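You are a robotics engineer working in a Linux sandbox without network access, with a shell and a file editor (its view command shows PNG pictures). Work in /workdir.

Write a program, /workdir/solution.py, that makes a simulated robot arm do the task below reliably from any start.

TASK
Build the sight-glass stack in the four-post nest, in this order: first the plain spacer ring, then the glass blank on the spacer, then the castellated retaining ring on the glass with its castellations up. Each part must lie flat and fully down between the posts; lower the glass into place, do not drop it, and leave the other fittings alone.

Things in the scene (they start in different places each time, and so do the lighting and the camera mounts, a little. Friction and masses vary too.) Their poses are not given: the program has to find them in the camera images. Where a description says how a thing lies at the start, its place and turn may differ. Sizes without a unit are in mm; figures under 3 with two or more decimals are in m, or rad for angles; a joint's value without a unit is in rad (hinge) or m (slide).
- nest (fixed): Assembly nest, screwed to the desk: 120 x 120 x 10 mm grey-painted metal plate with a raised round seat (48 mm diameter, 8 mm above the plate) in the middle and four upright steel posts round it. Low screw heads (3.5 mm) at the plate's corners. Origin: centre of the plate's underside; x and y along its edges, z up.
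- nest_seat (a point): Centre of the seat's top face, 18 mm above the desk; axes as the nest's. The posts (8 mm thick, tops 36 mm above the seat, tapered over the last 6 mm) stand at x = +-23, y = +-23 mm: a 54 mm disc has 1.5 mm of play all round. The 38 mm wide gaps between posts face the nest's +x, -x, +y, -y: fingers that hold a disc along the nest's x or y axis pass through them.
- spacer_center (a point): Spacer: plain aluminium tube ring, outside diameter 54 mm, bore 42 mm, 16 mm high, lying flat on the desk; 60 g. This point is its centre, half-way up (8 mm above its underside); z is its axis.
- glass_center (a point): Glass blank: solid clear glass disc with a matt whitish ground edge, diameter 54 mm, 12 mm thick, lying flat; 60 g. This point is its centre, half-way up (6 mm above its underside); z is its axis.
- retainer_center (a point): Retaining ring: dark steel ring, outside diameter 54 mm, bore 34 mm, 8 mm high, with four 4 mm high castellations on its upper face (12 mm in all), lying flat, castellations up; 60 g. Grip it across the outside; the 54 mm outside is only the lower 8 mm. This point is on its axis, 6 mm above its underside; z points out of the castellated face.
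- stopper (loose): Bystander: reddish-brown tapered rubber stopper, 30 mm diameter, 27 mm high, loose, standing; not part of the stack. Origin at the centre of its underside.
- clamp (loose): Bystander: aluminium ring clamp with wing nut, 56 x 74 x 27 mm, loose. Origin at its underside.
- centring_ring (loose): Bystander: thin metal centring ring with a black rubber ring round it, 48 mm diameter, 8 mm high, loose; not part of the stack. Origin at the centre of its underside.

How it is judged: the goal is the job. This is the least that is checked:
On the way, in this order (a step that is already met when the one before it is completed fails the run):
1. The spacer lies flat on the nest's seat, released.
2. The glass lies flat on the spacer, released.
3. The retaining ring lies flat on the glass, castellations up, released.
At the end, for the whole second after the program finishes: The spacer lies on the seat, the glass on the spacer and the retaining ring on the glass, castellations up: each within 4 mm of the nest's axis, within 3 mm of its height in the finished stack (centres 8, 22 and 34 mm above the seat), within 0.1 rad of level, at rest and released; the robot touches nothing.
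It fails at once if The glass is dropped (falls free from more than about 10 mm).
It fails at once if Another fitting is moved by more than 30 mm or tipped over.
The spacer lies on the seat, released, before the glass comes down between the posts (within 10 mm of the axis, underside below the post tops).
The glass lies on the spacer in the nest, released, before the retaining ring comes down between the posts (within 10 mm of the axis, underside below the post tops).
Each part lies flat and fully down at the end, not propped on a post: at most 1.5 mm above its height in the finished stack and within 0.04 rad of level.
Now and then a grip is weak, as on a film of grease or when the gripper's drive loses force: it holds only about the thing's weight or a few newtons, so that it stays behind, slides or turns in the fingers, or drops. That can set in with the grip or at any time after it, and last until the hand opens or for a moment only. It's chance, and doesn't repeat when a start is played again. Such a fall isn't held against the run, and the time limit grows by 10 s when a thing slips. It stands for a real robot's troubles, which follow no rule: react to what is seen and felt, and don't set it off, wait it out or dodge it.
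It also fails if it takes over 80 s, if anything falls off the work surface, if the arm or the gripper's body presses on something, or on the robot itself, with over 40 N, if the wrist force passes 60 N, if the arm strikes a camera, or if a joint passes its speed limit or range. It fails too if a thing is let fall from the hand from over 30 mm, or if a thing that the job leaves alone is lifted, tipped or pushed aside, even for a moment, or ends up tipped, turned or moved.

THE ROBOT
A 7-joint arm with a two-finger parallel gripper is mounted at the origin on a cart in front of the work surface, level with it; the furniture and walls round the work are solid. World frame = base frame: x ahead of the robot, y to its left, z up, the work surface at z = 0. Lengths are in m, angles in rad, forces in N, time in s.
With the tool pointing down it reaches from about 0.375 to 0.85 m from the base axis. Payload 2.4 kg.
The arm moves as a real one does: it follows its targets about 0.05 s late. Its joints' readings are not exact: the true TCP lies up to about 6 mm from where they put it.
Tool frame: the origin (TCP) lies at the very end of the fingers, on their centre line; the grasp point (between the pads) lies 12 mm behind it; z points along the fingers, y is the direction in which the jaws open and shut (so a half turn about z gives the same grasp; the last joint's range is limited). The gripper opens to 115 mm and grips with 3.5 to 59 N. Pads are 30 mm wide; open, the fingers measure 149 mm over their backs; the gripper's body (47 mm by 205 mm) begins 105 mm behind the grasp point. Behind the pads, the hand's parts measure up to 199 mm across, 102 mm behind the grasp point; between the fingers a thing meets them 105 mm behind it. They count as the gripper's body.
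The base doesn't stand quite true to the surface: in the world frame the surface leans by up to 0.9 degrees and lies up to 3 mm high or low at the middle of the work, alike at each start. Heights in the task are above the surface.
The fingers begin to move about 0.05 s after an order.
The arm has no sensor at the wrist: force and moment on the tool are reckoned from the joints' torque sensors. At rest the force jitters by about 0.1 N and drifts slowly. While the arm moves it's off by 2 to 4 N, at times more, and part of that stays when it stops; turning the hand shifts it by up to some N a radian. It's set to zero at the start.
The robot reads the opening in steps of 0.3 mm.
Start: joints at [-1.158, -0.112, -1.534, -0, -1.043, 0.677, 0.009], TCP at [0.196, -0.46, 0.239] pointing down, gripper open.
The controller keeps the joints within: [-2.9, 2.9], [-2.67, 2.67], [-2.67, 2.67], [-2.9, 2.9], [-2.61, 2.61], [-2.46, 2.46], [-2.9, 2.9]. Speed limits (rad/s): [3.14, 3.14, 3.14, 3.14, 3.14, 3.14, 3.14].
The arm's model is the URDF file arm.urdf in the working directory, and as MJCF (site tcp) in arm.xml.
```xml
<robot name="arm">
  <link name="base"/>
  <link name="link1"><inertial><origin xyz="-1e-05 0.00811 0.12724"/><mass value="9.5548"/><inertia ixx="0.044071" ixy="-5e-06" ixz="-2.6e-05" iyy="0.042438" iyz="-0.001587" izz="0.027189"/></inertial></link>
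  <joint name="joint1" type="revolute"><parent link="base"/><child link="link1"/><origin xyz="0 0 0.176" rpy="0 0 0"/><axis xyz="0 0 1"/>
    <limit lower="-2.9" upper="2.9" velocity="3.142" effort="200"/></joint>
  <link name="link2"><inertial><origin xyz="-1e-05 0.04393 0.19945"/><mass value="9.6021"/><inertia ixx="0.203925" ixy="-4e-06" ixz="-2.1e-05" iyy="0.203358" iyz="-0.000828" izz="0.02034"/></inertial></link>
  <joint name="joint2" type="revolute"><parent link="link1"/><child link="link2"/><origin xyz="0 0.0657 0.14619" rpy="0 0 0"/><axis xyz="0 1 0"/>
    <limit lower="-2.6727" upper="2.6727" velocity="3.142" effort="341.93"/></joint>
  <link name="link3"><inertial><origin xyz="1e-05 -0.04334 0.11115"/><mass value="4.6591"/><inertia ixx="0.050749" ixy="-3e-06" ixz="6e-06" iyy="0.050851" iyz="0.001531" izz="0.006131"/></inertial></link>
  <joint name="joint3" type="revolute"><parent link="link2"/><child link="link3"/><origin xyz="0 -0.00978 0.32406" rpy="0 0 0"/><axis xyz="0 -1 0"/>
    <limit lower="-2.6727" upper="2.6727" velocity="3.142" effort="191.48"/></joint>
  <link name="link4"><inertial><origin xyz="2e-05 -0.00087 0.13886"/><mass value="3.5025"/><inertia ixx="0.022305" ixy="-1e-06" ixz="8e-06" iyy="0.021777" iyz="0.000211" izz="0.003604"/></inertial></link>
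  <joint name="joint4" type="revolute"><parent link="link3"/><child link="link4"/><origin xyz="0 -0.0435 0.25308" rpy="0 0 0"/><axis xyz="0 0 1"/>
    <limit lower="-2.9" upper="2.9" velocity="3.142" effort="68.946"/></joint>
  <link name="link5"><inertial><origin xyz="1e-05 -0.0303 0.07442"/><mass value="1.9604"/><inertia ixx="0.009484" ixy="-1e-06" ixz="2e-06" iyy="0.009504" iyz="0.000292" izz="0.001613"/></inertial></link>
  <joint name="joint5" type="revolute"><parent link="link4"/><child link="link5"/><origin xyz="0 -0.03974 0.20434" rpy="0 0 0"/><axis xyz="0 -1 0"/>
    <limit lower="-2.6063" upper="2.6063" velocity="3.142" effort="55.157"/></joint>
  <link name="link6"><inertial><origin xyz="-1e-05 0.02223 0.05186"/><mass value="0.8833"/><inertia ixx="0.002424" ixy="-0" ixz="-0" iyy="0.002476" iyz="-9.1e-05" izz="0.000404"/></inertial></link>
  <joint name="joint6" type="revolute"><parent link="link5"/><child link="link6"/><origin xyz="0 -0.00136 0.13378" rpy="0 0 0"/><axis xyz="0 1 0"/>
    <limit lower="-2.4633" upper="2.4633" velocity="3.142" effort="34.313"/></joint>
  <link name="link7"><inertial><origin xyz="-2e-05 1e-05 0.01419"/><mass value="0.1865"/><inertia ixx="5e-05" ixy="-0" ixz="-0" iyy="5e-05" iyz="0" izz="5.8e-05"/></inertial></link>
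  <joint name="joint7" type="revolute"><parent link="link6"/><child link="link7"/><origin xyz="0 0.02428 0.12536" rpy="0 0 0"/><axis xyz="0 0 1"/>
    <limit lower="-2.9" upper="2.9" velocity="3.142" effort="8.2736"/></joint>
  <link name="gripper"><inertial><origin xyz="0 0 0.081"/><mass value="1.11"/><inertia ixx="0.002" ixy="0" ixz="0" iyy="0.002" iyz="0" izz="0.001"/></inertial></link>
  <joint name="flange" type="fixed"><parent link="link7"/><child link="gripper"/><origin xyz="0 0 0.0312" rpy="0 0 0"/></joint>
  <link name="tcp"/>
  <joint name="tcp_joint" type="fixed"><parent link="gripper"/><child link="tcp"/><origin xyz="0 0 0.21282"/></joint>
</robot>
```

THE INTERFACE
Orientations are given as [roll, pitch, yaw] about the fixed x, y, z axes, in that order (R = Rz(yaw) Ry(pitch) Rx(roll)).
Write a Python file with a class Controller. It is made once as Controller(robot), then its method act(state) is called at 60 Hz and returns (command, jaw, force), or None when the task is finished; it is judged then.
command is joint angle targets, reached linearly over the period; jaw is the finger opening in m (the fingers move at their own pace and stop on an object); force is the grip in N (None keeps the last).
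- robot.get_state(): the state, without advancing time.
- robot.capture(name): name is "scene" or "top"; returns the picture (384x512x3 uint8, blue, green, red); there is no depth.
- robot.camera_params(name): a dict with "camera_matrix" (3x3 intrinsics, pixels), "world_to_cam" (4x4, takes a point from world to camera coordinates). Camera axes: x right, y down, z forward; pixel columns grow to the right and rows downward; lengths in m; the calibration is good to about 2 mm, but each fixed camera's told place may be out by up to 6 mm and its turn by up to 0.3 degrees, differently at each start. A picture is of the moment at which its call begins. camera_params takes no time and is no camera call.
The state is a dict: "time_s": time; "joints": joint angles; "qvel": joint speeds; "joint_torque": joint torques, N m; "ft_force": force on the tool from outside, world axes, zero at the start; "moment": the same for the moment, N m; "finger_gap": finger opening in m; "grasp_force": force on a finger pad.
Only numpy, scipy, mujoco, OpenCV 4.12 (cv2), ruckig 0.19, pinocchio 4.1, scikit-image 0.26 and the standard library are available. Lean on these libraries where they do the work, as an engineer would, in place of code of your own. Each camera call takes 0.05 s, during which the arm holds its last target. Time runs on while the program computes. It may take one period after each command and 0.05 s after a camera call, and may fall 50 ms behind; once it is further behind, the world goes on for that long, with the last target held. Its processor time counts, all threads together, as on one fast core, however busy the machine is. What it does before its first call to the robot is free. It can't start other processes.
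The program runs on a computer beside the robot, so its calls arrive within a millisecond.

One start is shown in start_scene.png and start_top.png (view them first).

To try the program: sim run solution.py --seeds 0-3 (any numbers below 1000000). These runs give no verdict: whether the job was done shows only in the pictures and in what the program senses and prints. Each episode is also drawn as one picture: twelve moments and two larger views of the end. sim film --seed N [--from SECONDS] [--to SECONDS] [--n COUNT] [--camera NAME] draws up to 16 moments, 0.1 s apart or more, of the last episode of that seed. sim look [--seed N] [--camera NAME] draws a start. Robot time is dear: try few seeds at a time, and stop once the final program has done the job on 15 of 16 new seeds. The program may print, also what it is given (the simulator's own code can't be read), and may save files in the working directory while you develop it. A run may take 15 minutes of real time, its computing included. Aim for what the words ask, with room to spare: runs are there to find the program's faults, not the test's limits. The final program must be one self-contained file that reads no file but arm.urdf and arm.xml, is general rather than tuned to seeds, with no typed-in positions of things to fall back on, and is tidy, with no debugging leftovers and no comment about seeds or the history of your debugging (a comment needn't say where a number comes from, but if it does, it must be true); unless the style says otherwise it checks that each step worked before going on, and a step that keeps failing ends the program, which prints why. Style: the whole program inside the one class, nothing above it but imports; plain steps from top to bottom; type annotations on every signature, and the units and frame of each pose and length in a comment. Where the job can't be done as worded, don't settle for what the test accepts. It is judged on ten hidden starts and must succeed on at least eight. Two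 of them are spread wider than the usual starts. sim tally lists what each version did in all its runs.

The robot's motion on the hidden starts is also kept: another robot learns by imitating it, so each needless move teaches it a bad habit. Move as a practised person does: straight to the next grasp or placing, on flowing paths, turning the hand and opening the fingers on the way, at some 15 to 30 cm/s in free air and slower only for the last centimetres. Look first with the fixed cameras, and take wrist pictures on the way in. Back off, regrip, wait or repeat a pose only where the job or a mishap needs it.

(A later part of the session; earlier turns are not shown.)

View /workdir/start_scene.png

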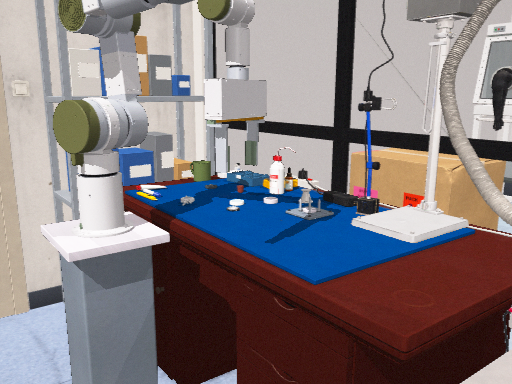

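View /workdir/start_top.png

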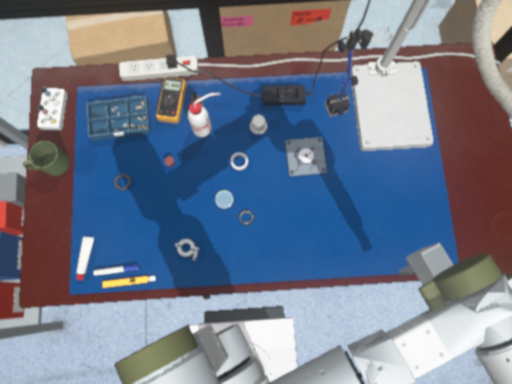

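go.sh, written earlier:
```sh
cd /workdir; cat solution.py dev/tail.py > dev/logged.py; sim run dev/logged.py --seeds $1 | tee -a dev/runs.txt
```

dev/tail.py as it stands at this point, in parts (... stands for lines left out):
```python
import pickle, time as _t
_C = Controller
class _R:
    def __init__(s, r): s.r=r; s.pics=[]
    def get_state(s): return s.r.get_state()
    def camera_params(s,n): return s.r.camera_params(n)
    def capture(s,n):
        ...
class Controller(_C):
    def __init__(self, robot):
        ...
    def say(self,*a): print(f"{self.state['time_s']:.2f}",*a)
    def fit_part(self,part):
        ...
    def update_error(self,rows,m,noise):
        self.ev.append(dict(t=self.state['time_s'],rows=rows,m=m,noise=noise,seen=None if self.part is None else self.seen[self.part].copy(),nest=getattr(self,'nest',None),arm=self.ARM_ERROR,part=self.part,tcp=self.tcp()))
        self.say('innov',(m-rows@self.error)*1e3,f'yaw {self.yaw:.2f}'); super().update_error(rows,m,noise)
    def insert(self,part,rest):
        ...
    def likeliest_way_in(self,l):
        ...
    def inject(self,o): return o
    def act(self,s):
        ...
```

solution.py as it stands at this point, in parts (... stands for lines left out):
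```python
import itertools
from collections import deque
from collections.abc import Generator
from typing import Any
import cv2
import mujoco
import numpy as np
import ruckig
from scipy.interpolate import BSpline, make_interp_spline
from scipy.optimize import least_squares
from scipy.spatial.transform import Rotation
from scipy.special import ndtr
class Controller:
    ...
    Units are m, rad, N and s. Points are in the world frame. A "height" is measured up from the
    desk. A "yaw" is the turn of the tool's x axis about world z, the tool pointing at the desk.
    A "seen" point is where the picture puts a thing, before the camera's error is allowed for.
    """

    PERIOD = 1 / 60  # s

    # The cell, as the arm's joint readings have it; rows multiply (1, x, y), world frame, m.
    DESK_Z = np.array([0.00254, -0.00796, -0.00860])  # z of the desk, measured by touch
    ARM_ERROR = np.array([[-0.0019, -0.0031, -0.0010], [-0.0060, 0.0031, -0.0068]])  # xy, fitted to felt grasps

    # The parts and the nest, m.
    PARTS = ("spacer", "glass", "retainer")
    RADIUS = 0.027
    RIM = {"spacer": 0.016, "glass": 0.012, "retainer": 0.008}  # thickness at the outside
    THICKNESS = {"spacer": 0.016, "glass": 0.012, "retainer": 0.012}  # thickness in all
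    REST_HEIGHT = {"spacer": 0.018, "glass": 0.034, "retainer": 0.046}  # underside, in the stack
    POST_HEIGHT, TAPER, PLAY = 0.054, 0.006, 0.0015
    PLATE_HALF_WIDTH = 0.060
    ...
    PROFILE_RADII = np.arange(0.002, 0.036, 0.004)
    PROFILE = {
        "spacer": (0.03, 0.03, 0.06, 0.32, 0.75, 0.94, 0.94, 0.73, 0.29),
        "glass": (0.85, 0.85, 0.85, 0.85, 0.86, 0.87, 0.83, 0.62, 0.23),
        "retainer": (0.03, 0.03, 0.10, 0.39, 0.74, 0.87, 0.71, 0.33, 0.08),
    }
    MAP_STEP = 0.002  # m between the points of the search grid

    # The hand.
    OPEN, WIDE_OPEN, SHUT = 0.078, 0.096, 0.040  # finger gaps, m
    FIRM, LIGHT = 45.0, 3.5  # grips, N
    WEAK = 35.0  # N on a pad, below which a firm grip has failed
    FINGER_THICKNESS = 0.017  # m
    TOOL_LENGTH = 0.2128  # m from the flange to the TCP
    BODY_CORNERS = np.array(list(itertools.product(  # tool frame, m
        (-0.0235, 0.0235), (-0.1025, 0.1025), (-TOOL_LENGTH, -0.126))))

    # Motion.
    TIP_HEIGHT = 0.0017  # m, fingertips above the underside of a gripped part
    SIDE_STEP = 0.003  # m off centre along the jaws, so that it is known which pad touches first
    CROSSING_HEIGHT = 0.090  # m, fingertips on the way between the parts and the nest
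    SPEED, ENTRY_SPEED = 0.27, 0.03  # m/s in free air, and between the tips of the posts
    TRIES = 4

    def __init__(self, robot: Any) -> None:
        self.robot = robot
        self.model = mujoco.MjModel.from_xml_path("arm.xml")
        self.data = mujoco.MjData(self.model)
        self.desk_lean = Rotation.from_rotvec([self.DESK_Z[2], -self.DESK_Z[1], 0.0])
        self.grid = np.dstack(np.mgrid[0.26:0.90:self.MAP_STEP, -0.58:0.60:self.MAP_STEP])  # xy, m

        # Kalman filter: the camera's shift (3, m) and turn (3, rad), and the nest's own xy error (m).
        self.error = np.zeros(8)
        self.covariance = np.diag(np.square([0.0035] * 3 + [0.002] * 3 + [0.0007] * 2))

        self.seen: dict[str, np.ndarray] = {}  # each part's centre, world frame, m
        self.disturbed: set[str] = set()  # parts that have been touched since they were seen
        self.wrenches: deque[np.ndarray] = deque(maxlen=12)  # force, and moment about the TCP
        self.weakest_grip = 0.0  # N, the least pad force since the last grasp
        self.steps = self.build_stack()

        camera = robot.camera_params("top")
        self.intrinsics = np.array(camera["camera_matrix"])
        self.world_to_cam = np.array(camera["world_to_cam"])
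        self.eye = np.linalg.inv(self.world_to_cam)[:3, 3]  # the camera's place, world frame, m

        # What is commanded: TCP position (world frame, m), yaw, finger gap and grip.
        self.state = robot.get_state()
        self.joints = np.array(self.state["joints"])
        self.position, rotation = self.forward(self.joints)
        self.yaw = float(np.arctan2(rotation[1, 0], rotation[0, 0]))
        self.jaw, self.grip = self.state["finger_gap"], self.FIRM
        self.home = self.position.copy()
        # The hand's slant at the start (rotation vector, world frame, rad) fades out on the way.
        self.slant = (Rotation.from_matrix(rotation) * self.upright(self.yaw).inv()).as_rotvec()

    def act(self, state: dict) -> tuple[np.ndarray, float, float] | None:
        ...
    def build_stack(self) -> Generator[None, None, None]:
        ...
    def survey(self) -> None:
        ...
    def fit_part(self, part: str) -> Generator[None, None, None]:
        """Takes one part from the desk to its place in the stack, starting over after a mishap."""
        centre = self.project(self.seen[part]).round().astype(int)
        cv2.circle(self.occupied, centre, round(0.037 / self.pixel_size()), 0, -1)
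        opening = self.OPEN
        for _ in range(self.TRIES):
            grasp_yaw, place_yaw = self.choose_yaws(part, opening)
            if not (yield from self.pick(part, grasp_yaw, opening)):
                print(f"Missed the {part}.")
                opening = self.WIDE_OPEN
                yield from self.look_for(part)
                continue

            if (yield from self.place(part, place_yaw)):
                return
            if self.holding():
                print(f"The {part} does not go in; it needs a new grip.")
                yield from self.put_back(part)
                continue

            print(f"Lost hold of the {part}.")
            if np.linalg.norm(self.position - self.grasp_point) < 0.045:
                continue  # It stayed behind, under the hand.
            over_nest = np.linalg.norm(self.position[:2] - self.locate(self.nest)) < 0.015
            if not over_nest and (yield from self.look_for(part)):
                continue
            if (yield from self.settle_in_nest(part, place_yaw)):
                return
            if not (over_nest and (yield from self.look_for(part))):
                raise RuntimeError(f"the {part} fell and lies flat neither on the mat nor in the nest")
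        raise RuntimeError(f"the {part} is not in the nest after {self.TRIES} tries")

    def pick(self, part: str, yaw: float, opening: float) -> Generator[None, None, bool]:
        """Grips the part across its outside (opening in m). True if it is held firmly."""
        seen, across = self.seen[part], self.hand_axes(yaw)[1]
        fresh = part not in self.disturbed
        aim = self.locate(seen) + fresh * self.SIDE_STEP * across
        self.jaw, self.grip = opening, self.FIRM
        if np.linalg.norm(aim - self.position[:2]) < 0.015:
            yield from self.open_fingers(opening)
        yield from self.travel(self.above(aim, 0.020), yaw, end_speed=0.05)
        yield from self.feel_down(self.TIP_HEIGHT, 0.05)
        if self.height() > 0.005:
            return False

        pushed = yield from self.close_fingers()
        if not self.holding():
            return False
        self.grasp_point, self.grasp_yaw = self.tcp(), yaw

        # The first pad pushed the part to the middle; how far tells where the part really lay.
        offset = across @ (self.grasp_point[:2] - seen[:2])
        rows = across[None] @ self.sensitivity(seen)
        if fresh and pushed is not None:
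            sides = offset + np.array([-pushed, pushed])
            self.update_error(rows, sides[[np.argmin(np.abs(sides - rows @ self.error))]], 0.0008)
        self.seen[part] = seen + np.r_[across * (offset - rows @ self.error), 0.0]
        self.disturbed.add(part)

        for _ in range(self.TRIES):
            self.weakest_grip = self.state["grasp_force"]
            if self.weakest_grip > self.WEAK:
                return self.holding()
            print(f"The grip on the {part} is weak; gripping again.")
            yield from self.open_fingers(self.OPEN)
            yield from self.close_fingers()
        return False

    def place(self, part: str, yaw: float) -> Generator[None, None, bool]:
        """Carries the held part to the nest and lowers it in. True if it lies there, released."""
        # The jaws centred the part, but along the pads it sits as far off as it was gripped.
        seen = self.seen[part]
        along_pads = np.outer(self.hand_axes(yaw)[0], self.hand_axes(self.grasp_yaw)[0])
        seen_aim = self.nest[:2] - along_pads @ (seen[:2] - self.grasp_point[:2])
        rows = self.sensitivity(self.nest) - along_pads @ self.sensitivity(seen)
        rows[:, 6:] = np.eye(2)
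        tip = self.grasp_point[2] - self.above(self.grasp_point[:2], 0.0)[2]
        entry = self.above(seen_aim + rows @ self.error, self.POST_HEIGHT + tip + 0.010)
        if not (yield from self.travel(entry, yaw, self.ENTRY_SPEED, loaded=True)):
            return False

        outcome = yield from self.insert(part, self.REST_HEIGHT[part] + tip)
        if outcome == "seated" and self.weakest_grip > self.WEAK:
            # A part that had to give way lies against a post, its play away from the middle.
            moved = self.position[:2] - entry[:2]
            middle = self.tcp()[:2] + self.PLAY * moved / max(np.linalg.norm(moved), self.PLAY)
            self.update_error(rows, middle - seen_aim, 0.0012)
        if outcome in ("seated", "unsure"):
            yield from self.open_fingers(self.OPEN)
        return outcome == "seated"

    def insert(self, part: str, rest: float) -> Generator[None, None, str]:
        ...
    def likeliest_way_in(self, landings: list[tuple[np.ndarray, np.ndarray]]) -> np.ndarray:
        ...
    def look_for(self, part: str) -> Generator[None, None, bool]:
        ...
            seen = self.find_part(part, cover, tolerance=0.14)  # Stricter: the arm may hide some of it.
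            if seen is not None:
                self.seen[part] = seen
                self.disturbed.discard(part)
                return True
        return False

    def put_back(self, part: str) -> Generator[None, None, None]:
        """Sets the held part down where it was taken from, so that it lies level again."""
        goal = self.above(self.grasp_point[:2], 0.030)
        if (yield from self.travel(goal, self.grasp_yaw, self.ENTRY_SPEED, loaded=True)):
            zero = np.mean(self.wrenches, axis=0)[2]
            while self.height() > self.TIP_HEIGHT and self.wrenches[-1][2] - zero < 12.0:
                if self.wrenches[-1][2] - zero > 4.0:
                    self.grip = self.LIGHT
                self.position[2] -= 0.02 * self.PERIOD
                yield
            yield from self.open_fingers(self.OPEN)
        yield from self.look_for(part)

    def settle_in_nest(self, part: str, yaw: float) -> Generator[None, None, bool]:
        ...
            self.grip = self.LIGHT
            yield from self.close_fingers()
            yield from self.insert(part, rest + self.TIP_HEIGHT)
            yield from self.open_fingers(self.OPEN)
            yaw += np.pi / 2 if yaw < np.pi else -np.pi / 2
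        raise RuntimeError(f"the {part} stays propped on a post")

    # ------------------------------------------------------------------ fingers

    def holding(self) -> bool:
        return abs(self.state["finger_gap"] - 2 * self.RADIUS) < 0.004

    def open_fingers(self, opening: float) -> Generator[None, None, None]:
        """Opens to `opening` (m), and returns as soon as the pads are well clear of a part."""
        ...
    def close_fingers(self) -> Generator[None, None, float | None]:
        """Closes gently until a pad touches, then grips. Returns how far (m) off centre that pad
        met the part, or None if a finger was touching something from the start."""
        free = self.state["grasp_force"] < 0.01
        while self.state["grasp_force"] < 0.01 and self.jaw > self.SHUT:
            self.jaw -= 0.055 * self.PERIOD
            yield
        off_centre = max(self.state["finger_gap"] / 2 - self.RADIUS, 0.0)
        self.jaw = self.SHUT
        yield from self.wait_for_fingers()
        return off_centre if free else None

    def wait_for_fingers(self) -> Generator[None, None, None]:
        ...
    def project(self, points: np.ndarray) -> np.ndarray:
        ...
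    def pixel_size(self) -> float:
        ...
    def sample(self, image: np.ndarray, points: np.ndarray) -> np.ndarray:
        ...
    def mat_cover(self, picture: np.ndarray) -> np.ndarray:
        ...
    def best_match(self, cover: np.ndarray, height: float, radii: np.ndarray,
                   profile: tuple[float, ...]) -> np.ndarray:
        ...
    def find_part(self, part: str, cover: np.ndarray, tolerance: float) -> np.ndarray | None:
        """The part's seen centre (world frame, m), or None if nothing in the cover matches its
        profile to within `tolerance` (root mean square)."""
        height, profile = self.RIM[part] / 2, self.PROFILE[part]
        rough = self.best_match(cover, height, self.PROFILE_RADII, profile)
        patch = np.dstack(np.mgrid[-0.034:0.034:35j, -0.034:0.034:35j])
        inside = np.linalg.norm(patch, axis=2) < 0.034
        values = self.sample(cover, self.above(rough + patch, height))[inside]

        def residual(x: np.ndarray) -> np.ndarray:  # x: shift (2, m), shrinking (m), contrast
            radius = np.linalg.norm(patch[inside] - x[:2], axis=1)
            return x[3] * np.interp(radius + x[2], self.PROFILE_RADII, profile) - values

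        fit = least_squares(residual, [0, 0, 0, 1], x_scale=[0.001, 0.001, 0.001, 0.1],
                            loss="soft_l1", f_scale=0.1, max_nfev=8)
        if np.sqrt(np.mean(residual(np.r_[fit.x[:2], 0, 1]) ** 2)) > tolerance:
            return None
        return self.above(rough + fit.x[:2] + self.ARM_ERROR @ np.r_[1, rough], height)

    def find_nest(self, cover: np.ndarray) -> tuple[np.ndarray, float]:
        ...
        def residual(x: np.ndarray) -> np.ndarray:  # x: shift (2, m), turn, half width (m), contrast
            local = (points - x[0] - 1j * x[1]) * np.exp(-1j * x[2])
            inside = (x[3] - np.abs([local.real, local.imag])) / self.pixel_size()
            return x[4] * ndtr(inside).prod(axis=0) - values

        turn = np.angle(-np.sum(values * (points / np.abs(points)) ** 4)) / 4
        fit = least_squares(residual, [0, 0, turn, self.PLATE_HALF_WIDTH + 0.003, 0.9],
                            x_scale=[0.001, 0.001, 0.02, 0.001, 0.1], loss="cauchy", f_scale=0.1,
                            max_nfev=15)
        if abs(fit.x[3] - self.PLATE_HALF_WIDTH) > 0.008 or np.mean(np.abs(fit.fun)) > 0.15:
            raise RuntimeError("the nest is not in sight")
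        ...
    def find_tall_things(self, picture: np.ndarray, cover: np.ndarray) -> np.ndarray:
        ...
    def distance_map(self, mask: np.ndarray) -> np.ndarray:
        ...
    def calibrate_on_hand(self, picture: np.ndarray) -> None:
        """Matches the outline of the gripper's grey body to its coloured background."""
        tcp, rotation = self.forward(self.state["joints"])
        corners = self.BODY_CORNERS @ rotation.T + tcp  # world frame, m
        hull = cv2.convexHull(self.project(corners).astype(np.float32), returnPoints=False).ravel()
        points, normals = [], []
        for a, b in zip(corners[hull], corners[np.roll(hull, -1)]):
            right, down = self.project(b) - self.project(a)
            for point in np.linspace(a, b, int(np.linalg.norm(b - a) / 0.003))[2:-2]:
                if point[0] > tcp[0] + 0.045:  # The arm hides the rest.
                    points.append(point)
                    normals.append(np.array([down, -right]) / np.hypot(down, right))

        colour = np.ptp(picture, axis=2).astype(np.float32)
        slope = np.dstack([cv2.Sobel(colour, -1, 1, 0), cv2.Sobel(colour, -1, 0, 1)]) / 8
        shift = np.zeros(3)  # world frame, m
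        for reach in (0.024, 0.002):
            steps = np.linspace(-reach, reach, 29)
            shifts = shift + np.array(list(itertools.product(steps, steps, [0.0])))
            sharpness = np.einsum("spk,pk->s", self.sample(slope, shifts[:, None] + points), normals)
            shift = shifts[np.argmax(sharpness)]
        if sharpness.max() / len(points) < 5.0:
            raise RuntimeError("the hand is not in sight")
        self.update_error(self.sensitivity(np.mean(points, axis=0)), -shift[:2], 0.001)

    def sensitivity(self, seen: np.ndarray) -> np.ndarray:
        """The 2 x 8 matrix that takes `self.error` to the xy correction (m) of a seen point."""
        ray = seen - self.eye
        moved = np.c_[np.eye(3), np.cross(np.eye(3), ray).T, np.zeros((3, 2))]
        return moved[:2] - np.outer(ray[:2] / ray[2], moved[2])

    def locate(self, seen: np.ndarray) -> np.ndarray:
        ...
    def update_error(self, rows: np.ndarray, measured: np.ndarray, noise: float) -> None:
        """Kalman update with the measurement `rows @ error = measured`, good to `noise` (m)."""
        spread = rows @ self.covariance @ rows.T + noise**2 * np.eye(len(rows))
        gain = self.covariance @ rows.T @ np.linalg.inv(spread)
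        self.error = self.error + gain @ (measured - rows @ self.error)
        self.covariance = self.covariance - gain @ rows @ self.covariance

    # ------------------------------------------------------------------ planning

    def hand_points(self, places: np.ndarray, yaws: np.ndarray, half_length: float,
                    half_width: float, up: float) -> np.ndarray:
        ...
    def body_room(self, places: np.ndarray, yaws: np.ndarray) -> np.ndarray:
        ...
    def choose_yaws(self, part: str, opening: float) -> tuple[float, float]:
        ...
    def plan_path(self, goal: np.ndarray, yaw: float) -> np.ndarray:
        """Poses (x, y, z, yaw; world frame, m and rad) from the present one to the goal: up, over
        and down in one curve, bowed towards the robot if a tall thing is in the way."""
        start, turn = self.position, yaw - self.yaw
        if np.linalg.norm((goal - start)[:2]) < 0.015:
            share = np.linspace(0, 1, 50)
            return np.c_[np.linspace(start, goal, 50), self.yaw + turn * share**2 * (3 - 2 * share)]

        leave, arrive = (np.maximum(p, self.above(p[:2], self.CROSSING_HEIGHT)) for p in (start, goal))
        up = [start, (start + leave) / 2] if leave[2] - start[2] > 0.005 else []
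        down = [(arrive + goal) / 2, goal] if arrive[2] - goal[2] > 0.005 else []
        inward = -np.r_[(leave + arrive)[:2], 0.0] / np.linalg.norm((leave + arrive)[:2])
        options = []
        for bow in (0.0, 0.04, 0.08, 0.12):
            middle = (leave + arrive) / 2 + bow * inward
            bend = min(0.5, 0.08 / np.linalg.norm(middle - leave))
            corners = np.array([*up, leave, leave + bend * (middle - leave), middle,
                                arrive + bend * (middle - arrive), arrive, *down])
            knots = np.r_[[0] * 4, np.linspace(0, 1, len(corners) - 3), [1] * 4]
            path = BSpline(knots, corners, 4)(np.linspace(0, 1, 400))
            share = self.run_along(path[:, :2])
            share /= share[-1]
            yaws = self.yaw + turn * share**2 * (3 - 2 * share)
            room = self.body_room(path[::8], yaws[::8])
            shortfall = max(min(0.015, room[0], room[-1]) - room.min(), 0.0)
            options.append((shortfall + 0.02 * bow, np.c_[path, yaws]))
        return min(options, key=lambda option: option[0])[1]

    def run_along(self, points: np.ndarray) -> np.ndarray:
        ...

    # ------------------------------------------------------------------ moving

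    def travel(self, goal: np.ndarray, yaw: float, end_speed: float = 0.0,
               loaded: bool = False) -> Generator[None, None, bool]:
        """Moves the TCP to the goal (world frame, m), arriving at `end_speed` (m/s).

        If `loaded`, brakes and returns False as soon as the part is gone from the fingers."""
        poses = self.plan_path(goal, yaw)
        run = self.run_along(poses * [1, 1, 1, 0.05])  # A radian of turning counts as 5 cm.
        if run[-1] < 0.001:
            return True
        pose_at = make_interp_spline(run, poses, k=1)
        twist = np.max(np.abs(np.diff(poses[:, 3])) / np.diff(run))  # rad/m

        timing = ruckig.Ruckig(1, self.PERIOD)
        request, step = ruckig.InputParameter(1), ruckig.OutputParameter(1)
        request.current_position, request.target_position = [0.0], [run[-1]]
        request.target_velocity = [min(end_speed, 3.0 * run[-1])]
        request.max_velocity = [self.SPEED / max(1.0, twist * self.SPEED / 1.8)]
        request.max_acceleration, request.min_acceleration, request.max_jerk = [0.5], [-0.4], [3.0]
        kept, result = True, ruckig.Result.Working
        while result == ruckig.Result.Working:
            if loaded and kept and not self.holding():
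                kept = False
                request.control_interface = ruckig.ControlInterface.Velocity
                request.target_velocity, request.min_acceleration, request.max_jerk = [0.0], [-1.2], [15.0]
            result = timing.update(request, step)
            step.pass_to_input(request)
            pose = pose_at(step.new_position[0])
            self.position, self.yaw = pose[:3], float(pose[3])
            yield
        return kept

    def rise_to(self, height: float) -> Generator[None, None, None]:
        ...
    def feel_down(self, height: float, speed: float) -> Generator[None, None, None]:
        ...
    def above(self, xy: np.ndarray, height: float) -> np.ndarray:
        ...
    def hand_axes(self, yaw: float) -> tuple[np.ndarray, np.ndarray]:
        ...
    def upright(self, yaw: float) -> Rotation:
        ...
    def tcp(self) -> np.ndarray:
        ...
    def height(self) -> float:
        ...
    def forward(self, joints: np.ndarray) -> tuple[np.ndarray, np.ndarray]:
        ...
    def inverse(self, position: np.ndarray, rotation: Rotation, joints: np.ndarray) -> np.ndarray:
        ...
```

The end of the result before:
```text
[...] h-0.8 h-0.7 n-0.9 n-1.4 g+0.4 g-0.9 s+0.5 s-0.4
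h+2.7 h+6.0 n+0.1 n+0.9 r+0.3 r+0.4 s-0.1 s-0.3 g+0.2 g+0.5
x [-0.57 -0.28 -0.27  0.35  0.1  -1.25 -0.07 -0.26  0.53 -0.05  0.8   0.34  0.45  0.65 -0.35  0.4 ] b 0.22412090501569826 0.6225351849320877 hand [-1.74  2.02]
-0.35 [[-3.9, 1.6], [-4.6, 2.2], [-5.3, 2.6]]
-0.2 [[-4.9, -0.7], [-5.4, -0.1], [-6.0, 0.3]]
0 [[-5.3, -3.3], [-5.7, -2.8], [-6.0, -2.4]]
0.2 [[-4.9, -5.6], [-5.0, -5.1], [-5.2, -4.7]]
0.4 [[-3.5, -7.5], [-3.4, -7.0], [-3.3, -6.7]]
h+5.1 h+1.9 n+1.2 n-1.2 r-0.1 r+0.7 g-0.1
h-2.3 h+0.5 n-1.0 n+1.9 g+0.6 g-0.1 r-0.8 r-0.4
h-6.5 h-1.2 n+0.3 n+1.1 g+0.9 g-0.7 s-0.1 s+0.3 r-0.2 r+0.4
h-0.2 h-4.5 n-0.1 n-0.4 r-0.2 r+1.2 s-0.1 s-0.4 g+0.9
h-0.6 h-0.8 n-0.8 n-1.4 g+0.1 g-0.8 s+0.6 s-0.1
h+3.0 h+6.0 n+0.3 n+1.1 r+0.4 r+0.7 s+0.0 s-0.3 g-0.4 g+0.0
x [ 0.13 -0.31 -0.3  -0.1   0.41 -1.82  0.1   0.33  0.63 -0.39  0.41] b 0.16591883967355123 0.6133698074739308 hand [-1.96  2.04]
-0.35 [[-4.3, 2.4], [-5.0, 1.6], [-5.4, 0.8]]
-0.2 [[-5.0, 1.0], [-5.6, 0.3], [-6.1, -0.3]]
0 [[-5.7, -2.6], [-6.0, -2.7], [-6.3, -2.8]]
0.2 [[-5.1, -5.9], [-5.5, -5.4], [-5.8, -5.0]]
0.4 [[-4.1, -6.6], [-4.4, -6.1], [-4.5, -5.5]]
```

```bash
cd /workdir; cat > dev/cal4.py <<'E'
import pickle,glob,numpy as np,sys
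np.set_printoptions(precision=2,suppress=True,linewidth=170)
runs=[pickle.load(open(f,'rb')) for f in sorted(glob.glob('data/c_*'))]
def Phi(p):
    x,y=p[0]-.55,p[1]; u=p[:2]/np.hypot(*p[:2]); return np.c_[np.eye(2)*.005,np.array([[x,-y],[y,x]])*.005,np.c_[u,[-u[1],u[0]]]*.005]
R=[]
for d in runs:
    e=d['ev'][0]; H=[e['rows']]; G=[np.c_[Phi(np.array([.27,-.43])),np.zeros(2)]]; z=list(e['m']); s=[.0008]*2; k=['h','h']
    for m in d['meas']:
      if m['off']<0: continue
      H.append(m['rows']); G.append(np.r_[m['across']@Phi(m['p']),.0005][None]); z.append(m['m']-.0003); s.append(.0004); k.append(m['name'][0])
    H=np.vstack(H); R.append((H@np.diag(np.square([.0035]*3+[.0025]*3+[0]*2))@H.T+np.diag(np.square(s)),np.vstack(G),np.array(z),k))
N=np.eye(7); b=0
for S,G,z,_ in R: W=np.linalg.inv(S); N=N+G.T@W@G; b=b+G.T@W@z
x=np.linalg.solve(N,b); ll=-.5*x@x-.5*np.linalg.slogdet(N)[1]
for S,G,z,k in R:
    r=z-G@x; ll+=-.5*r@np.linalg.solve(S,r)-.5*np.linalg.slogdet(S)[1]; C=np.linalg.cholesky(S); v=np.linalg.solve(C,r)*np.diag(C)*1e3
    print(' '.join(f'{a}{b:+.1f}' for a,b in zip(k,v)))
print(ll,x*5,'lag',.3+.5*x[6]); c=x*.005
print('const',complex(c[0],c[1])-.55*complex(c[2],c[3]),'lin',complex(c[2],c[3]),'rad',complex(c[4],c[5]))
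for y in(-.35,-.2,0,.2,.4): print(y,[(Phi(np.array([xx,y]))@x[:6]*1e3).round(1).tolist() for xx in(.42,.55,.68)])
E
python dev/cal4.py
```

```text
h+4.8 h+2.4 n+2.5 n-0.1 r+0.1 r+0.9 g-0.7
h-2.7 h+1.0 n+1.1 n+2.6 g-0.2 g+0.1 r-0.4 r-0.5
h-6.8 h-0.7 n+0.7 n+2.9 g+0.3 g-0.9 s+0.1 s+0.8 r-0.5 r+0.5
h-0.5 h-4.0 n+0.4 n+1.2 r-0.4 r+1.5 s+0.1 s-0.5 g+2.0
h-0.9 h-0.3 n+0.7 n-0.3 g-0.0 g-0.7 s+0.8 s-0.4
h+2.6 h+6.5 n+2.2 n+1.5 r-0.2 r+0.8 s+0.3 s-0.4 g+0.5 g-0.5
310.5147635889074 [ 1.22 -4.72 -2.53  1.4  -6.96 -0.54  5.28] lag 0.8284621394500067
const (0.0026085735062202032-0.005495267768928813j) lin (-0.002529324446739744+0.0014018246501928306j) rad (-0.00695626557581963-0.0005441136393793183j)
-0.35 [[-3.7, 0.0], [-4.5, -0.6], [-5.1, -1.0]]
-0.2 [[-4.7, -1.9], [-5.2, -2.4], [-5.7, -2.6]]
0 [[-5.4, -5.5], [-5.7, -5.3], [-6.1, -5.1]]
0.2 [[-4.8, -8.9], [-5.4, -8.1], [-5.9, -7.5]]
0.4 [[-3.7, -11.1], [-4.6, -10.3], [-5.4, -9.5]]
```

```bash
cd /workdir; sed -i 's/G=\[np.c_\[Phi(np.array(\[.27,-.43\])),np.zeros(2)\]\]/G=[np.c_[np.zeros((2,7)),np.eye(2)*.005]]/; s/Phi(m\[.p.\]),.0005\]/Phi(m["p"]),.0005,0,0]/; s/np.eye(7)/np.eye(9)/' dev/cal4.py; python dev/cal4.py
```

```text
h+5.2 h+2.0 n+1.1 n-1.3 r+0.2 r+0.8 g-0.1
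h-2.3 h+0.6 n-0.7 n+2.0 g+0.1 g-0.1 r-0.8 r-0.2
h-6.4 h-1.1 n+0.4 n+1.2 g+0.9 g-1.2 s+0.3 s+0.7 r-0.1 r+0.4
h-0.1 h-4.4 n+0.0 n-0.5 r-0.4 r+1.0 s-0.1 s-0.4 g+1.6
h-0.6 h-0.7 n-0.6 n-1.4 g-0.1 g-0.8 s+0.5 s-0.2
h+3.0 h+6.1 n+0.6 n+1.2 r-0.1 r+0.7 s+0.2 s-0.4 g+0.5 g+0.4
313.64421782170336 [ 2.07 -2.68 -0.03 -0.49 -8.2  -0.08  3.38 -2.01  1.98] lag 0.6376732720403432
const (0.002088648806673709-0.0024128956729052606j) lin (-3.307843541908029e-05-0.00048624531532248113j) rad (-0.008203497114117742-7.787956844486827e-05j)
-0.35 [[-4.4, 2.6], [-5.1, 1.7], [-5.4, 1.0]]
-0.2 [[-5.5, 0.8], [-5.8, 0.1], [-5.9, -0.5]]
0 [[-6.1, -2.7], [-6.1, -2.8], [-6.1, -2.8]]
0.2 [[-5.2, -6.2], [-5.5, -5.6], [-5.7, -5.1]]
0.4 [[-3.6, -8.3], [-4.3, -7.6], [-4.8, -7.0]]
```

```bash
cd /workdir; python - <<'E'
s=open('solution.py').read()
a=s.index("    # The cell, as"); b=s.index("    # The parts and the nest")
s=s[:a]+'''    # Calibration of the cell against the arm's joint readings, measured by touch; world frame, m.
    DESK_Z = np.array([0.00254, -0.00796, -0.00860])  # the desk's z, as factors of (1, x, y)
    ARM_SHIFT = np.array([0.0021, -0.0027])  # the TCP's read xy less its true xy ...
    REACH_ERROR = -0.0082  # ... and more of the same, along the line from the base axis
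    OUTLINE_ERROR = np.array([-0.0020, 0.0020])  # the same for the body's outline at the start
    TOUCH_LAG = 0.0006  # how far a closing finger has gone on by the time its touch is felt

'''+s[b:]
s=s.replace("self.above(rough + fit.x[:2] + self.ARM_ERROR @ np.r_[1, rough], height)","self.above(self.as_read(rough + fit.x[:2]), height)")
s=s.replace("-shift[:2], 0.001)","-shift[:2] - self.OUTLINE_ERROR, 0.0008)")
s=s.replace('''    def sensitivity(''','''    def as_read(self, xy: np.ndarray) -> np.ndarray:
        """World xy (m) that the joints' readings give when the TCP is truly at `xy` (m)."""
        return xy + self.ARM_SHIFT + self.REACH_ERROR * xy / np.linalg.norm(xy)

    def sensitivity(''')
s=s.replace('''good to `noise` (m)."""
        spread = rows @ self.covariance @ rows.T + noise**2 * np.eye(len(rows))
        gain = self.covariance @ rows.T @ np.linalg.inv(spread)
        self.error = self.error + gain @ (measured - rows @ self.error)
''','''good to `noise` (m).

        The more a measurement surprises, beyond two standard deviations, the less it counts."""
        surprise = measured - rows @ self.error
        spread = rows @ self.covariance @ rows.T + noise**2 * np.eye(len(rows))
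        spread *= max(1.0, surprise @ np.linalg.solve(spread, surprise) / (4 * len(rows)))
        gain = self.covariance @ rows.T @ np.linalg.inv(spread)
        self.error = self.error + gain @ surprise
''')
s=s.replace('''        off_centre = max(self.state["finger_gap"] / 2 - self.RADIUS, 0.0)
''','''        off_centre = self.state["finger_gap"] / 2 + self.TOUCH_LAG - self.RADIUS
''')
s=s.replace("return off_centre if free else None","return off_centre if free and off_centre > self.TOUCH_LAG else None")
s=s.replace("met the part, or None if a finger was touching something from the start.","met the part, or None if no single pad's first touch was felt.")
s=s.replace("rows @ self.error))]], 0.0008)","rows @ self.error))]], 0.0006)")
s=s.replace("[0.0035] * 3 + [0.002] * 3 + [0.0007] * 2","[0.0035] * 3 + [0.0025] * 3 + [0.0006] * 2")
open('solution.py','w').write(s)
E
sed -i 's/arm=self.ARM_ERROR,//' dev/tail.py; sed -i 's#data/q_#data/p_#' dev/tail.py
grep -n "ARM_ERROR" solution.py; bash dev/go.sh 20-27 | grep -v drawn
```

```text
seed 20: ran (23.58 s, 0.1 s of it while the program computed)
  peaks (forces smoothed over 0.04 s; joint_speed as a share of its limit): {'wrist_N': 4.38, 'joint_speed': 0.34}
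  printed:
    0.00 innov [0.14 9.43] yaw 1.97
    4.48 innov [-1.61] yaw 3.43
    7.97 insert seated dz -0.15 dur 1.52 Fmax [1.96 2.71 2.01]
    7.97 innov [ 0.26 -0.22] yaw 3.17
    The spacer lies in the nest.
    11.90 innov [-0.59] yaw 4.13
    15.72 insert seated dz -0.13 dur 1.17 Fmax [2.24 1.7  1.33]
    15.72 innov [ 0.12 -0.4 ] yaw 4.74
    The glass lies in the nest.
    18.65 innov [-0.49] yaw 4.74
    21.17 insert seated dz -0.21 dur 0.82 Fmax [1.61 1.43 2.07]
    21.17 innov [ 0.2  -0.27] yaw 4.74
    The retainer lies in the nest.
    /workdir/data/p_1799217423.500.pkl
seed 21: ran (23.39 s, 0.09 s of it while the program computed)
  peaks (forces smoothed over 0.04 s; joint_speed as a share of its limit): {'wrist_N': 5.74, 'joint_speed': 0.39}
  printed:
    0.00 innov [-3.29 -0.57] yaw 1.97
    4.67 innov [-0.41] yaw 1.08
    8.82 insert seated dz -0.26 dur 1.53 Fmax [2.72 3.   2.24]
    8.82 innov [ 0.11 -0.29] yaw 1.08
    The spacer lies in the nest.
    11.96 innov [1.26] yaw 0.64
    14.96 insert seated dz -0.25 dur 1.18 Fmax [2.46 3.26 1.07]
    14.96 innov [-0.09  0.26] yaw 1.08
    The glass lies in the nest.
    18.18 innov [-0.09] yaw 0.90
    20.98 insert seated dz -0.38 dur 0.83 Fmax [1.46 1.5  1.96]
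    20.98 innov [-0.29 -0.39] yaw 1.08
    The retainer lies in the nest.
    /workdir/data/p_1799217427.193.pkl
seed 22: ran (32.44 s, 0.09 s of it while the program computed)
  peaks (forces smoothed over 0.04 s; joint_speed as a share of its limit): {'wrist_N': 7.96, 'joint_speed': 0.21}
  printed:
    0.00 innov [3.14 5.29] yaw 1.97
    4.69 innov [-0.71] yaw 3.32
    8.43 insert seated dz -0.09 dur 1.52 Fmax [1.91 2.47 2.04]
    8.43 innov [ 0.22 -0.27] yaw 3.32
    The spacer lies in the nest.
    12.72 WEAK 13.68 0.0534 0.0054
    16.29 insert unsure dz -1.18 dur 1.27 Fmax [3.03 2.48 1.81]
    16.29 weak over 13.68 0.0534 0.0345
    Lost hold of the glass.
    17.52 WEAK 0.0 0.0564 0.0778
    17.59 weak over 0.0 0.0482 0.078
    The glass lies in the nest.
    23.99 WEAK 6.17 0.0529 0.0057
    27.48 insert unsure dz -1.07 dur 0.90 Fmax [1.48 1.75 2.01]
    27.48 weak over 6.17 0.0529 0.0467
    Lost hold of the retainer.
    28.62 WEAK 0.0 0.0564 0.0779
    28.69 weak over 0.0 0.0482 0.0782
    The retainer lies in the nest.
    /workdir/data/p_1799217435.556.pkl
seed 23: ran (23.12 s, 0.09 s of it while the program computed)
  peaks (forces smoothed over 0.04 s; joint_speed as a share of its limit): {'wrist_N': 5.01, 'joint_speed': 0.35}
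  printed:
    0.00 innov [0.43 4.14] yaw 1.97
    5.12 innov [-4.61] yaw 1.19
    9.38 insert seated dz -0.01 dur 1.52 Fmax [2.54 2.09 2.36]
    9.38 innov [ 0.39 -0.05] yaw 1.10
    The spacer lies in the nest.
    12.41 innov [-0.38] yaw 1.10
    15.34 insert seated dz -0.19 dur 1.17 Fmax [2.27 1.87 2.48]
    15.34 innov [ 0.35 -0.08] yaw 1.10
    The glass lies in the nest.
    18.24 innov [0.09] yaw 1.10
    20.71 insert seated dz -0.23 dur 0.83 Fmax [1.63 1.12 2.08]
    20.71 innov [ 0.12 -0.67] yaw 1.10
    The retainer lies in the nest.
    /workdir/data/p_1799217423.946.pkl
seed 24: ran (24.09 s, 0.07 s of it while the program computed)
  peaks (forces smoothed over 0.04 s; joint_speed as a share of its limit): {'wrist_N': 6.96, 'joint_speed': 0.27}
  printed:
    0.00 innov [ 4.   -6.29] yaw 1.97
    4.24 innov [0.66] yaw 1.58
    7.51 insert seated dz -0.22 dur 1.55 Fmax [2.1  2.4  1.96]
    7.51 innov [ 0.55 -0.32] yaw 1.58
    The spacer lies in the nest.
    11.01 innov [0.59] yaw 1.67
    14.41 insert seated dz -0.23 dur 1.18 Fmax [2.31 1.4  2.22]
    14.41 innov [ 0.5  -0.43] yaw 1.58
    The glass lies in the nest.
    18.24 innov [0.59] yaw 1.58
    21.68 insert seated dz -0.21 dur 0.85 Fmax [2.21 2.23 2.17]
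    21.68 innov [ 0.21 -0.59] yaw 1.58
    The retainer lies in the nest.
    /workdir/data/p_1799217451.144.pkl
seed 25: ran (27.31 s, 0.09 s of it while the program computed)
  peaks (forces smoothed over 0.04 s; joint_speed as a share of its limit): {'wrist_N': 10.28, 'joint_speed': 0.5}
  printed:
    0.00 innov [1.86 1.  ] yaw 1.97
    7.89 insert seated dz -0.21 dur 1.52 Fmax [3.99 2.56 3.45]
    7.89 innov [ 0.63 -0.72] yaw 1.41
    The spacer lies in the nest.
    11.81 innov [2.36] yaw 1.59
    12.16 WEAK 5.83 0.0537 0.0064
    15.61 insert unsure dz -1.14 dur 1.23 Fmax [1.54 1.57 1.85]
    15.61 weak over 5.83 0.0537 0.0346
    Lost hold of the glass.
    16.82 WEAK 0.0 0.0564 0.0779
    16.89 weak over 0.0 0.0482 0.0781
    The glass lies in the nest.
    22.16 innov [2.18] yaw 2.98
    24.16 WEAK 18.85 0.0523 0.0607
    24.24 weak over 45.78 0.0518 0.0577
    24.88 insert seated dz 1.82 dur 0.95 Fmax [1.87 1.58 8.19]
    The retainer lies in the nest.
    /workdir/data/p_1799217460.134.pkl
seed 26: ran (27.18 s, 0.08 s of it while the program computed)
  peaks (forces smoothed over 0.04 s; joint_speed as a share of its limit): {'wrist_N': 5.84, 'joint_speed': 0.37}
  printed:
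    0.00 innov [ 6.57 -2.29] yaw 1.97
    5.08 innov [-1.84] yaw 1.12
    10.00 insert seated dz -0.15 dur 1.55 Fmax [2.12 1.93 1.62]
    10.00 innov [ 0.35 -0.21] yaw 1.82
    The spacer lies in the nest.
    13.55 innov [-0.7] yaw 1.82
    17.00 insert seated dz -0.33 dur 1.17 Fmax [2.29 1.91 1.9 ]
    17.00 innov [-0.05 -0.72] yaw 1.82
    The glass lies in the nest.
    21.05 innov [0.06] yaw 2.08
    24.77 insert seated dz -0.31 dur 0.92 Fmax [1.31 2.42 5.95]
    24.77 innov [ 0.33 -1.03] yaw 1.82
    The retainer lies in the nest.
    /workdir/data/p_1799217457.345.pkl
seed 27: ran (28.07 s, 0.09 s of it while the program computed)
  peaks (forces smoothed over 0.04 s; joint_speed as a share of its limit): {'wrist_N': 5.6, 'joint_speed': 0.42}
  printed:
    0.00 innov [-4.86  3.43] yaw 1.97
    4.24 innov [0.74] yaw 1.01
    8.22 insert seated dz -0.22 dur 1.55 Fmax [2.38 1.63 2.02]
    8.22 innov [ 0.29 -0.25] yaw 1.36
    The spacer lies in the nest.
    12.88 innov [0.49] yaw 1.36
    17.44 insert seated dz -0.24 dur 1.20 Fmax [3.25 2.42 2.43]
    17.44 innov [ 0.1  -0.71] yaw 1.36
    The glass lies in the nest.
    21.74 innov [0.89] yaw 1.36
    25.66 insert seated dz -0.32 dur 0.87 Fmax [1.55 2.35 1.43]
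    25.66 innov [ 0.22 -0.6 ] yaw 1.36
    The retainer lies in the nest.
    /workdir/data/p_1799217467.395.pkl
8 run
```

```bash
cd /workdir; python - <<'E'
import pickle,numpy as np
np.set_printoptions(precision=3,suppress=True,linewidth=200)
for f,ts in (('p_1799217435.556',(12.3,23.6)),('p_1799217460.134',(4.2,))):
    L=pickle.load(open(f'data/{f}.pkl','rb'))['log']; g=lambda k:np.array([l[k] for l in L]); t=g('time_s'); gf=g('grasp_force')
    for i in np.flatnonzero((gf[1:]>20)&(gf[:-1]<=20)&(g('h')[1:]<.004)): print(t[i],g('h')[i]); print(g('finger_gap')[i-14:i+2]*1e3); print(gf[i-14:i+16])
E
python - <<'E'
s=open('/workdir/solution.py').read()
a=s.index("            if (yield from self.place(part, place_yaw)):"); b=s.index("    def place(")
s=s[:a]+'''            if (yield from self.place(part, place_yaw)):
                return
            just_lifted = np.linalg.norm(self.position - self.grasp_point) < 0.045
            if self.holding():
                print(f"The {part} needs a new grip.")
                yield from self.put_back()
                if not just_lifted:
                    yield from self.look_for(part)
                continue

            print(f"The {part} slipped.")
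            if just_lifted:
                continue  # It stayed behind, under the hand.
            over_nest = np.linalg.norm(self.position[:2] - self.locate(self.nest)) < 0.015
            if not over_nest and (yield from self.look_for(part)):
                continue
            if (yield from self.settle_in_nest(part, place_yaw)):
                return
            if not (over_nest and (yield from self.look_for(part))):
                raise RuntimeError(f"the {part} fell and lies flat neither on the mat nor in the nest")
        raise RuntimeError(f"the {part} is not in the nest after {self.TRIES} tries")

    def pick(self, part: str, yaw: float, opening: float) -> Generator[None, None, bool]:
        """Grips the part across its outside (opening in m). True if it is between the pads."""
        seen, across = self.seen[part], self.hand_axes(yaw)[1]
        fresh = part not in self.disturbed
        aim = self.locate(seen) + fresh * self.SIDE_STEP * across
        self.jaw, self.grip = opening, self.FIRM
        if np.linalg.norm(aim - self.position[:2]) > self.NEAR:
            yield from self.travel(self.above(aim, 0.020), yaw, end_speed=0.05)
        elif fresh or abs(yaw - self.yaw) > 0.1 or self.height() > 0.005:
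            yield from self.rise_to(0.040)
            yield from self.travel(self.above(aim, 0.040), yaw)
            yield from self.wait_for_fingers()
        yield from self.feel_down(self.TIP_HEIGHT, 0.05)
        if self.height() > 0.005:
            return False

        off_centre = yield from self.close_fingers()
        if not self.holding():
            return False
        self.grasp_point, self.grasp_yaw = self.tcp(), yaw
        self.weakest_grip = self.state["grasp_force"]

        # Where the first pad met the part tells where it really lay; now it is in the middle.
        middle = across @ (self.grasp_point[:2] - seen[:2])
        rows = across[None] @ self.sensitivity(seen)
        if fresh and off_centre is not None:
            sides = middle + np.array([-off_centre, off_centre])
            self.update_error(rows, sides[[np.argmin(np.abs(sides - rows @ self.error))]], 0.0006)
        self.seen[part] = seen + np.r_[across * (middle - rows @ self.error), 0.0]
        self.disturbed.add(part)
        return True

'''+s[b:]
a=s.index("    def put_back("); b=s.index("    # ------------------------------------------------------------------ fingers")
s=s[:a]+'''    def put_back(self) -> Generator[None, None, None]:
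        """Sets the held part down where it was taken from, so that it lies level, and lets go."""
        if self.height() > 0.030:
            goal = self.above(self.grasp_point[:2], 0.030)
            if not (yield from self.travel(goal, self.grasp_yaw, self.ENTRY_SPEED, loaded=True)):
                return
        zero = np.mean(self.wrenches, axis=0)[2]  # N
        while self.position[2] > self.grasp_point[2] and self.wrenches[-1][2] - zero < 15.0:
            if self.wrenches[-1][2] - zero > 6.0:
                self.grip = self.LIGHT
            self.position[2] -= 0.025 * self.PERIOD
            yield
        yield from self.open_fingers(self.OPEN)

    def settle_in_nest(self, part: str, yaw: float) -> Generator[None, None, bool]:
        """Feels for the top of a part that has slipped into the nest, and frees it if it is
        propped on a post. True if it lies fully down, False if it is not there."""
        rest, thickness = self.REST_HEIGHT[part], self.THICKNESS[part]
        centre = self.locate(self.nest) + self.error[6:]
        clear = self.POST_HEIGHT + thickness + 0.012  # m, over a part that lies on the posts
        self.grip = self.LIGHT
        for _ in range(self.TRIES):
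            if np.linalg.norm(self.position[:2] - centre) < 0.005 and abs(yaw - self.yaw) < 0.02:
                yield from self.rise_to(rest + thickness + 0.006)
            else:
                yield from self.rise_to(clear)
                yield from self.travel(self.above(centre, clear), yaw)
            self.jaw = self.SHUT
            yield from self.wait_for_fingers()

            if self.state["finger_gap"] < self.SHUT + 0.002:
                yield from self.feel_down(rest + 0.002, self.ENTRY_SPEED)
                top = self.height()
                yield from self.rise_to(top + 0.006)
                if top < rest + thickness + 0.0012:
                    return top > rest + 0.005
                self.jaw = self.WIDE_OPEN
                yield from self.wait_for_fingers()
                yield from self.feel_down(max(top - thickness - 0.004, rest + 0.002), 0.04)
                yield from self.close_fingers()

            # The jaws have drawn it towards the middle; the next round takes the nest's other axis.
            print(f"The {part} is propped on a post.")
            yield from self.insert(part, rest + self.TIP_HEIGHT)
            yield from self.open_fingers(self.OPEN)
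            yaw += np.pi / 2 if yaw < np.pi else -np.pi / 2
        raise RuntimeError(f"the {part} stays propped on a post")

'''+s[b:]
s=s.replace("    TRIES = 4\n","    NEAR = 0.015  # m; a move with less than this to go sideways is made in a straight line\n    TRIES = 5\n")
s=s.replace("if np.linalg.norm((goal - start)[:2]) < 0.015:","if np.linalg.norm((goal - start)[:2]) <= self.NEAR:")
s=s.replace("self.locate(self.nest)) < 0.015","self.locate(self.nest)) < self.NEAR")
s=s.replace('''        If `loaded`, brakes and returns False as soon as the part is gone from the fingers."""''','''        If `loaded`, brakes and returns False as soon as the part is gone from the fingers, or if
        the grip gives way while the part is still at the desk."""''')
s=s.replace('''            if loaded and kept and not self.holding():
''','''            gives_way = self.state["grasp_force"] < self.WEAK and self.height() < 0.008
            if loaded and kept and (gives_way or not self.holding()):
''')
s=s.replace("= 0.078, 0.096, 0.040","= 0.080, 0.096, 0.040").replace("SIDE_STEP = 0.003 ","SIDE_STEP = 0.004 ")
open('/workdir/solution.py','w').write(s)
E
cat > dev/drop_tail.py <<'E'

_D=Controller
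class Controller(_D):
    inj=True; todo=None; left=0
    def place(self,part,yaw):
        if not hasattr(self,'done'): self.done=set(); self.rng=np.random.default_rng(int(abs(self.nest[0])*1e6))
        if part not in self.done and part in DROP_PARTS:
            self.done.add(part); self.todo=self.rng.choice(DROP_KINDS); self.frac=self.rng.uniform(.15,.85); self.say('will drop',part,self.todo)
        return (yield from super().place(part,yaw))
    def inject(self,o):
        if self.todo is not None:
            dn=np.linalg.norm(self.tcp()[:2]-self.locate(self.nest)); dp=np.linalg.norm(self.tcp()[:2]-self.grasp_point[:2]); h=self.height()
            if {'lift':h>.002+.03*(self.frac-.15),'mid':dp>self.frac*(dp+dn),'near':dn<.005+.05*(self.frac-.15),'in':dn<.003 and h<.052+.025*self.frac}[self.todo]:
                self.say('DROP',round(dn,3),round(h,3)); self.todo=None; self.left=7
        if self.left: self.left-=1; return o[0],0.057,o[2]
        return o
E
(echo "DROP_PARTS=('spacer','glass','retainer'); DROP_KINDS=['lift','mid','in']"; cat solution.py dev/tail.py dev/drop_tail.py) > dev/drop.py; sim run dev/drop.py --seeds 30-32 | tee -a dev/runs.txt
```

```text
4.6417 0.001770342019242355
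[67.404 66.308 65.486 64.664 63.568 62.746 61.924 60.828 60.006 59.184 58.088 57.266 56.17  54.8   53.156 52.608]
[ 0.     0.     0.     0.     0.     0.     0.     0.     0.279  0.003  0.001  0.008  0.068  0.1   16.032 45.089 45.008 45.001 44.999 44.999 44.999 44.998 45.    45.    44.999 44.998 44.998 44.999
 44.999 44.999]
12.2917 0.0016962694694128175
[66.308 65.486 64.664 63.568 62.746 61.924 60.828 60.006 59.184 58.088 57.266 56.444 55.348 54.526 53.704 53.156]
[ 0.     0.     0.     0.     0.     0.     0.     0.     0.     0.     0.     0.     0.     0.     9.158 45.283 45.017 45.002 45.    45.    45.    45.    45.    45.    45.001 45.    33.654 21.223
 16.997 15.232]
23.525 0.0017667731626092222
[65.486 64.664 63.568 62.746 61.924 60.828 60.006 59.184 58.088 57.266 56.444 55.348 54.526 53.704 52.882 52.06 ]
[ 0.     0.     0.     0.     0.     0.     0.     0.     0.     0.     0.     0.     0.001  0.    14.785 44.849 45.033 45.007 45.002 45.001 45.    45.    45.001 45.001 44.999 45.006 25.192 14.06
  9.256  7.564]
4.3083 0.0017368246019932626
[66.308 65.486 64.664 63.568 62.746 61.924 60.828 60.006 59.184 58.088 57.266 56.444 55.348 54.526 53.704 52.882]
[ 0.     0.     0.     0.     0.     0.     0.     0.     0.     0.     0.     0.     0.     0.     0.029 29.277 45.02  44.993 44.997 44.993 44.997 44.994 44.995 44.995 44.996 44.995 44.995 44.995
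 44.995 44.995]
11.7083 0.0017951624352195075
[66.308 65.486 64.664 63.568 62.746 61.924 60.828 60.006 59.184 58.088 57.266 56.444 55.348 54.526 53.704 53.156]
[ 0.     0.     0.     0.     0.     0.     0.     0.     0.     0.     0.     0.     0.     0.016  9.107 45.234 45.016 45.001 44.998 45.    44.999 44.999 44.998 44.998 44.999 45.001 45.012 25.182
 14.089  8.991]
22.075 0.001698092503930299
[65.486 64.664 63.568 62.746 61.924 60.828 60.006 59.184 58.088 57.266 56.444 55.348 54.526 53.704 52.882 52.06 ]
[ 0.     0.     0.     0.     0.     0.     0.     0.     0.     0.     0.     0.     0.077  1.038 17.418 42.782 45.045 45.01  45.003 45.001 45.001 44.999 45.    45.    45.    45.    45.    44.999
 45.    45.   ]
seed 30: ran (46.44 s, 0.11 s of it while the program computed)
  peaks (forces smoothed over 0.04 s; joint_speed as a share of its limit): {'wrist_N': 3.83, 'joint_speed': 0.31}
  printed:
    0.00 innov [3.71 3.29] yaw 1.97
    4.72 innov [2.25] yaw 1.69
    4.72 will drop spacer mid
    6.26 DROP 0.314 0.094
    6.33 WEAK 10.12 0.0532 0.0937
    6.53 weak over 0.0 0.0493 0.0936
    The spacer slipped.
    12.18 innov [0.52] yaw 1.69
    15.62 insert seated dz -0.24 dur 1.53 Fmax [2.63 2.3  1.97]
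    15.62 innov [ 0.24 -0.28] yaw 1.69
    The spacer lies in the nest.
    19.11 innov [-0.39] yaw 1.69
    19.11 will drop glass lift
    19.51 DROP 0.324 0.013
    19.57 WEAK 10.95 0.0534 0.0263
    19.77 weak over 0.0 0.0493 0.074
    The glass slipped.
    25.94 innov [-0.23] yaw 1.69
    29.29 insert seated dz -0.27 dur 1.17 Fmax [2.1  2.28 1.88]
    29.29 innov [ 0.26 -0.16] yaw 1.69
    The glass lies in the nest.
    33.64 innov [0.91] yaw 1.69
    33.64 will drop retainer lift
    34.02 DROP 0.561 0.011
    34.09 WEAK 14.45 0.0523 0.0234
    34.29 weak over 0.0 0.0493 0.0696
    The retainer slipped.
    40.09 innov [0.47] yaw 1.69
    44.02 insert seated dz -0.23 dur 0.87 Fmax [2.48 2.17 2.68]
    44.02 innov [ 0.03 -0.86] yaw 1.69
    The retainer lies in the nest.
    /workdir/data/p_1799217608.933.pkl
seed 31: ran (16.47 s, 0.1 s of it while the program computed)
  peaks (forces smoothed over 0.04 s; joint_speed as a share of its limit): {'wrist_N': 2.98, 'joint_speed': 0.38}
  printed:
    0.00 innov [-5.57  0.71] yaw 1.97
    4.83 innov [-1.77] yaw 0.93
    4.83 will drop spacer lift
    5.27 DROP 0.383 0.02
    5.33 WEAK 6.88 0.0532 0.0342
    5.53 weak over 0.0 0.0493 0.0811
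    The spacer slipped.
    Stopped: the spacer fell and lies flat neither on the mat nor in the nest.
    /workdir/data/p_1799217576.397.pkl
seed 32: ran (47.21 s, 0.09 s of it while the program computed)
  peaks (forces smoothed over 0.04 s; joint_speed as a share of its limit): {'wrist_N': 15.4, 'joint_speed': 0.57}
  printed:
    0.00 innov [-0.29 -6.71] yaw 1.97
    4.44 innov [-2.2] yaw 1.36
    4.44 will drop spacer lift
    The spacer needs a new grip.
    6.22 DROP 0.263 0.02
    6.29 WEAK 5.14 0.0532 0.0342
    6.49 weak over 0.0 0.0493 0.082
    The spacer slipped.
    The spacer needs a new grip.
    17.01 insert seated dz -0.14 dur 1.53 Fmax [3.51 2.22 3.44]
    17.01 innov [ 0.08 -0.3 ] yaw 1.36
    The spacer lies in the nest.
    20.91 innov [0.42] yaw 1.36
    20.91 will drop glass lift
    21.31 DROP 0.43 0.014
    21.38 WEAK 10.95 0.0534 0.0267
    21.57 weak over 0.0 0.0493 0.0735
    The glass slipped.
    27.41 innov [0.83] yaw 1.36
    31.16 insert seated dz -0.23 dur 1.15 Fmax [3.06 2.04 1.36]
    31.16 innov [ 0.58 -0.37] yaw 1.36
    The glass lies in the nest.
    34.58 innov [0.08] yaw 1.36
    34.58 will drop retainer in
    36.98 DROP 0.0 0.06
    37.04 WEAK 13.12 0.0526 0.058
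    37.24 insert lost dz 4.70 dur 0.50 Fmax [1.5  1.38 1.6 ]
    The retainer slipped.
    37.24 weak over 45.57 0.0496 0.0525
    37.26 WEAK 3.91 0.0507 0.0525
    The retainer is propped on a post.
    38.69 hop [-2.5 -4. ] push [-4.58 -6.33] h 52.0
    39.83 hop [ 4.21 -0.41] push [13.09  1.79] h 51.9
    40.88 hop [4.2  1.64] push [ 7.59 13.94] h 51.8
    41.16 weak over 4.47 0.049 0.0529
    41.31 insert lost dz 8.18 dur 3.42 Fmax [ 5.72  6.23 16.18]
    43.64 WEAK 0.0 0.0564 0.0786
    43.71 weak over 0.0 0.0482 0.0784
    The retainer lies in the nest.
    /workdir/data/p_1799217624.380.pkl
seed 30 drawn, picture: /workdir/pics/film_47_30.png
seed 31 drawn, picture: /workdir/pics/film_47_31.png
seed 32 drawn, picture: /workdir/pics/film_47_32.png
3 run
```

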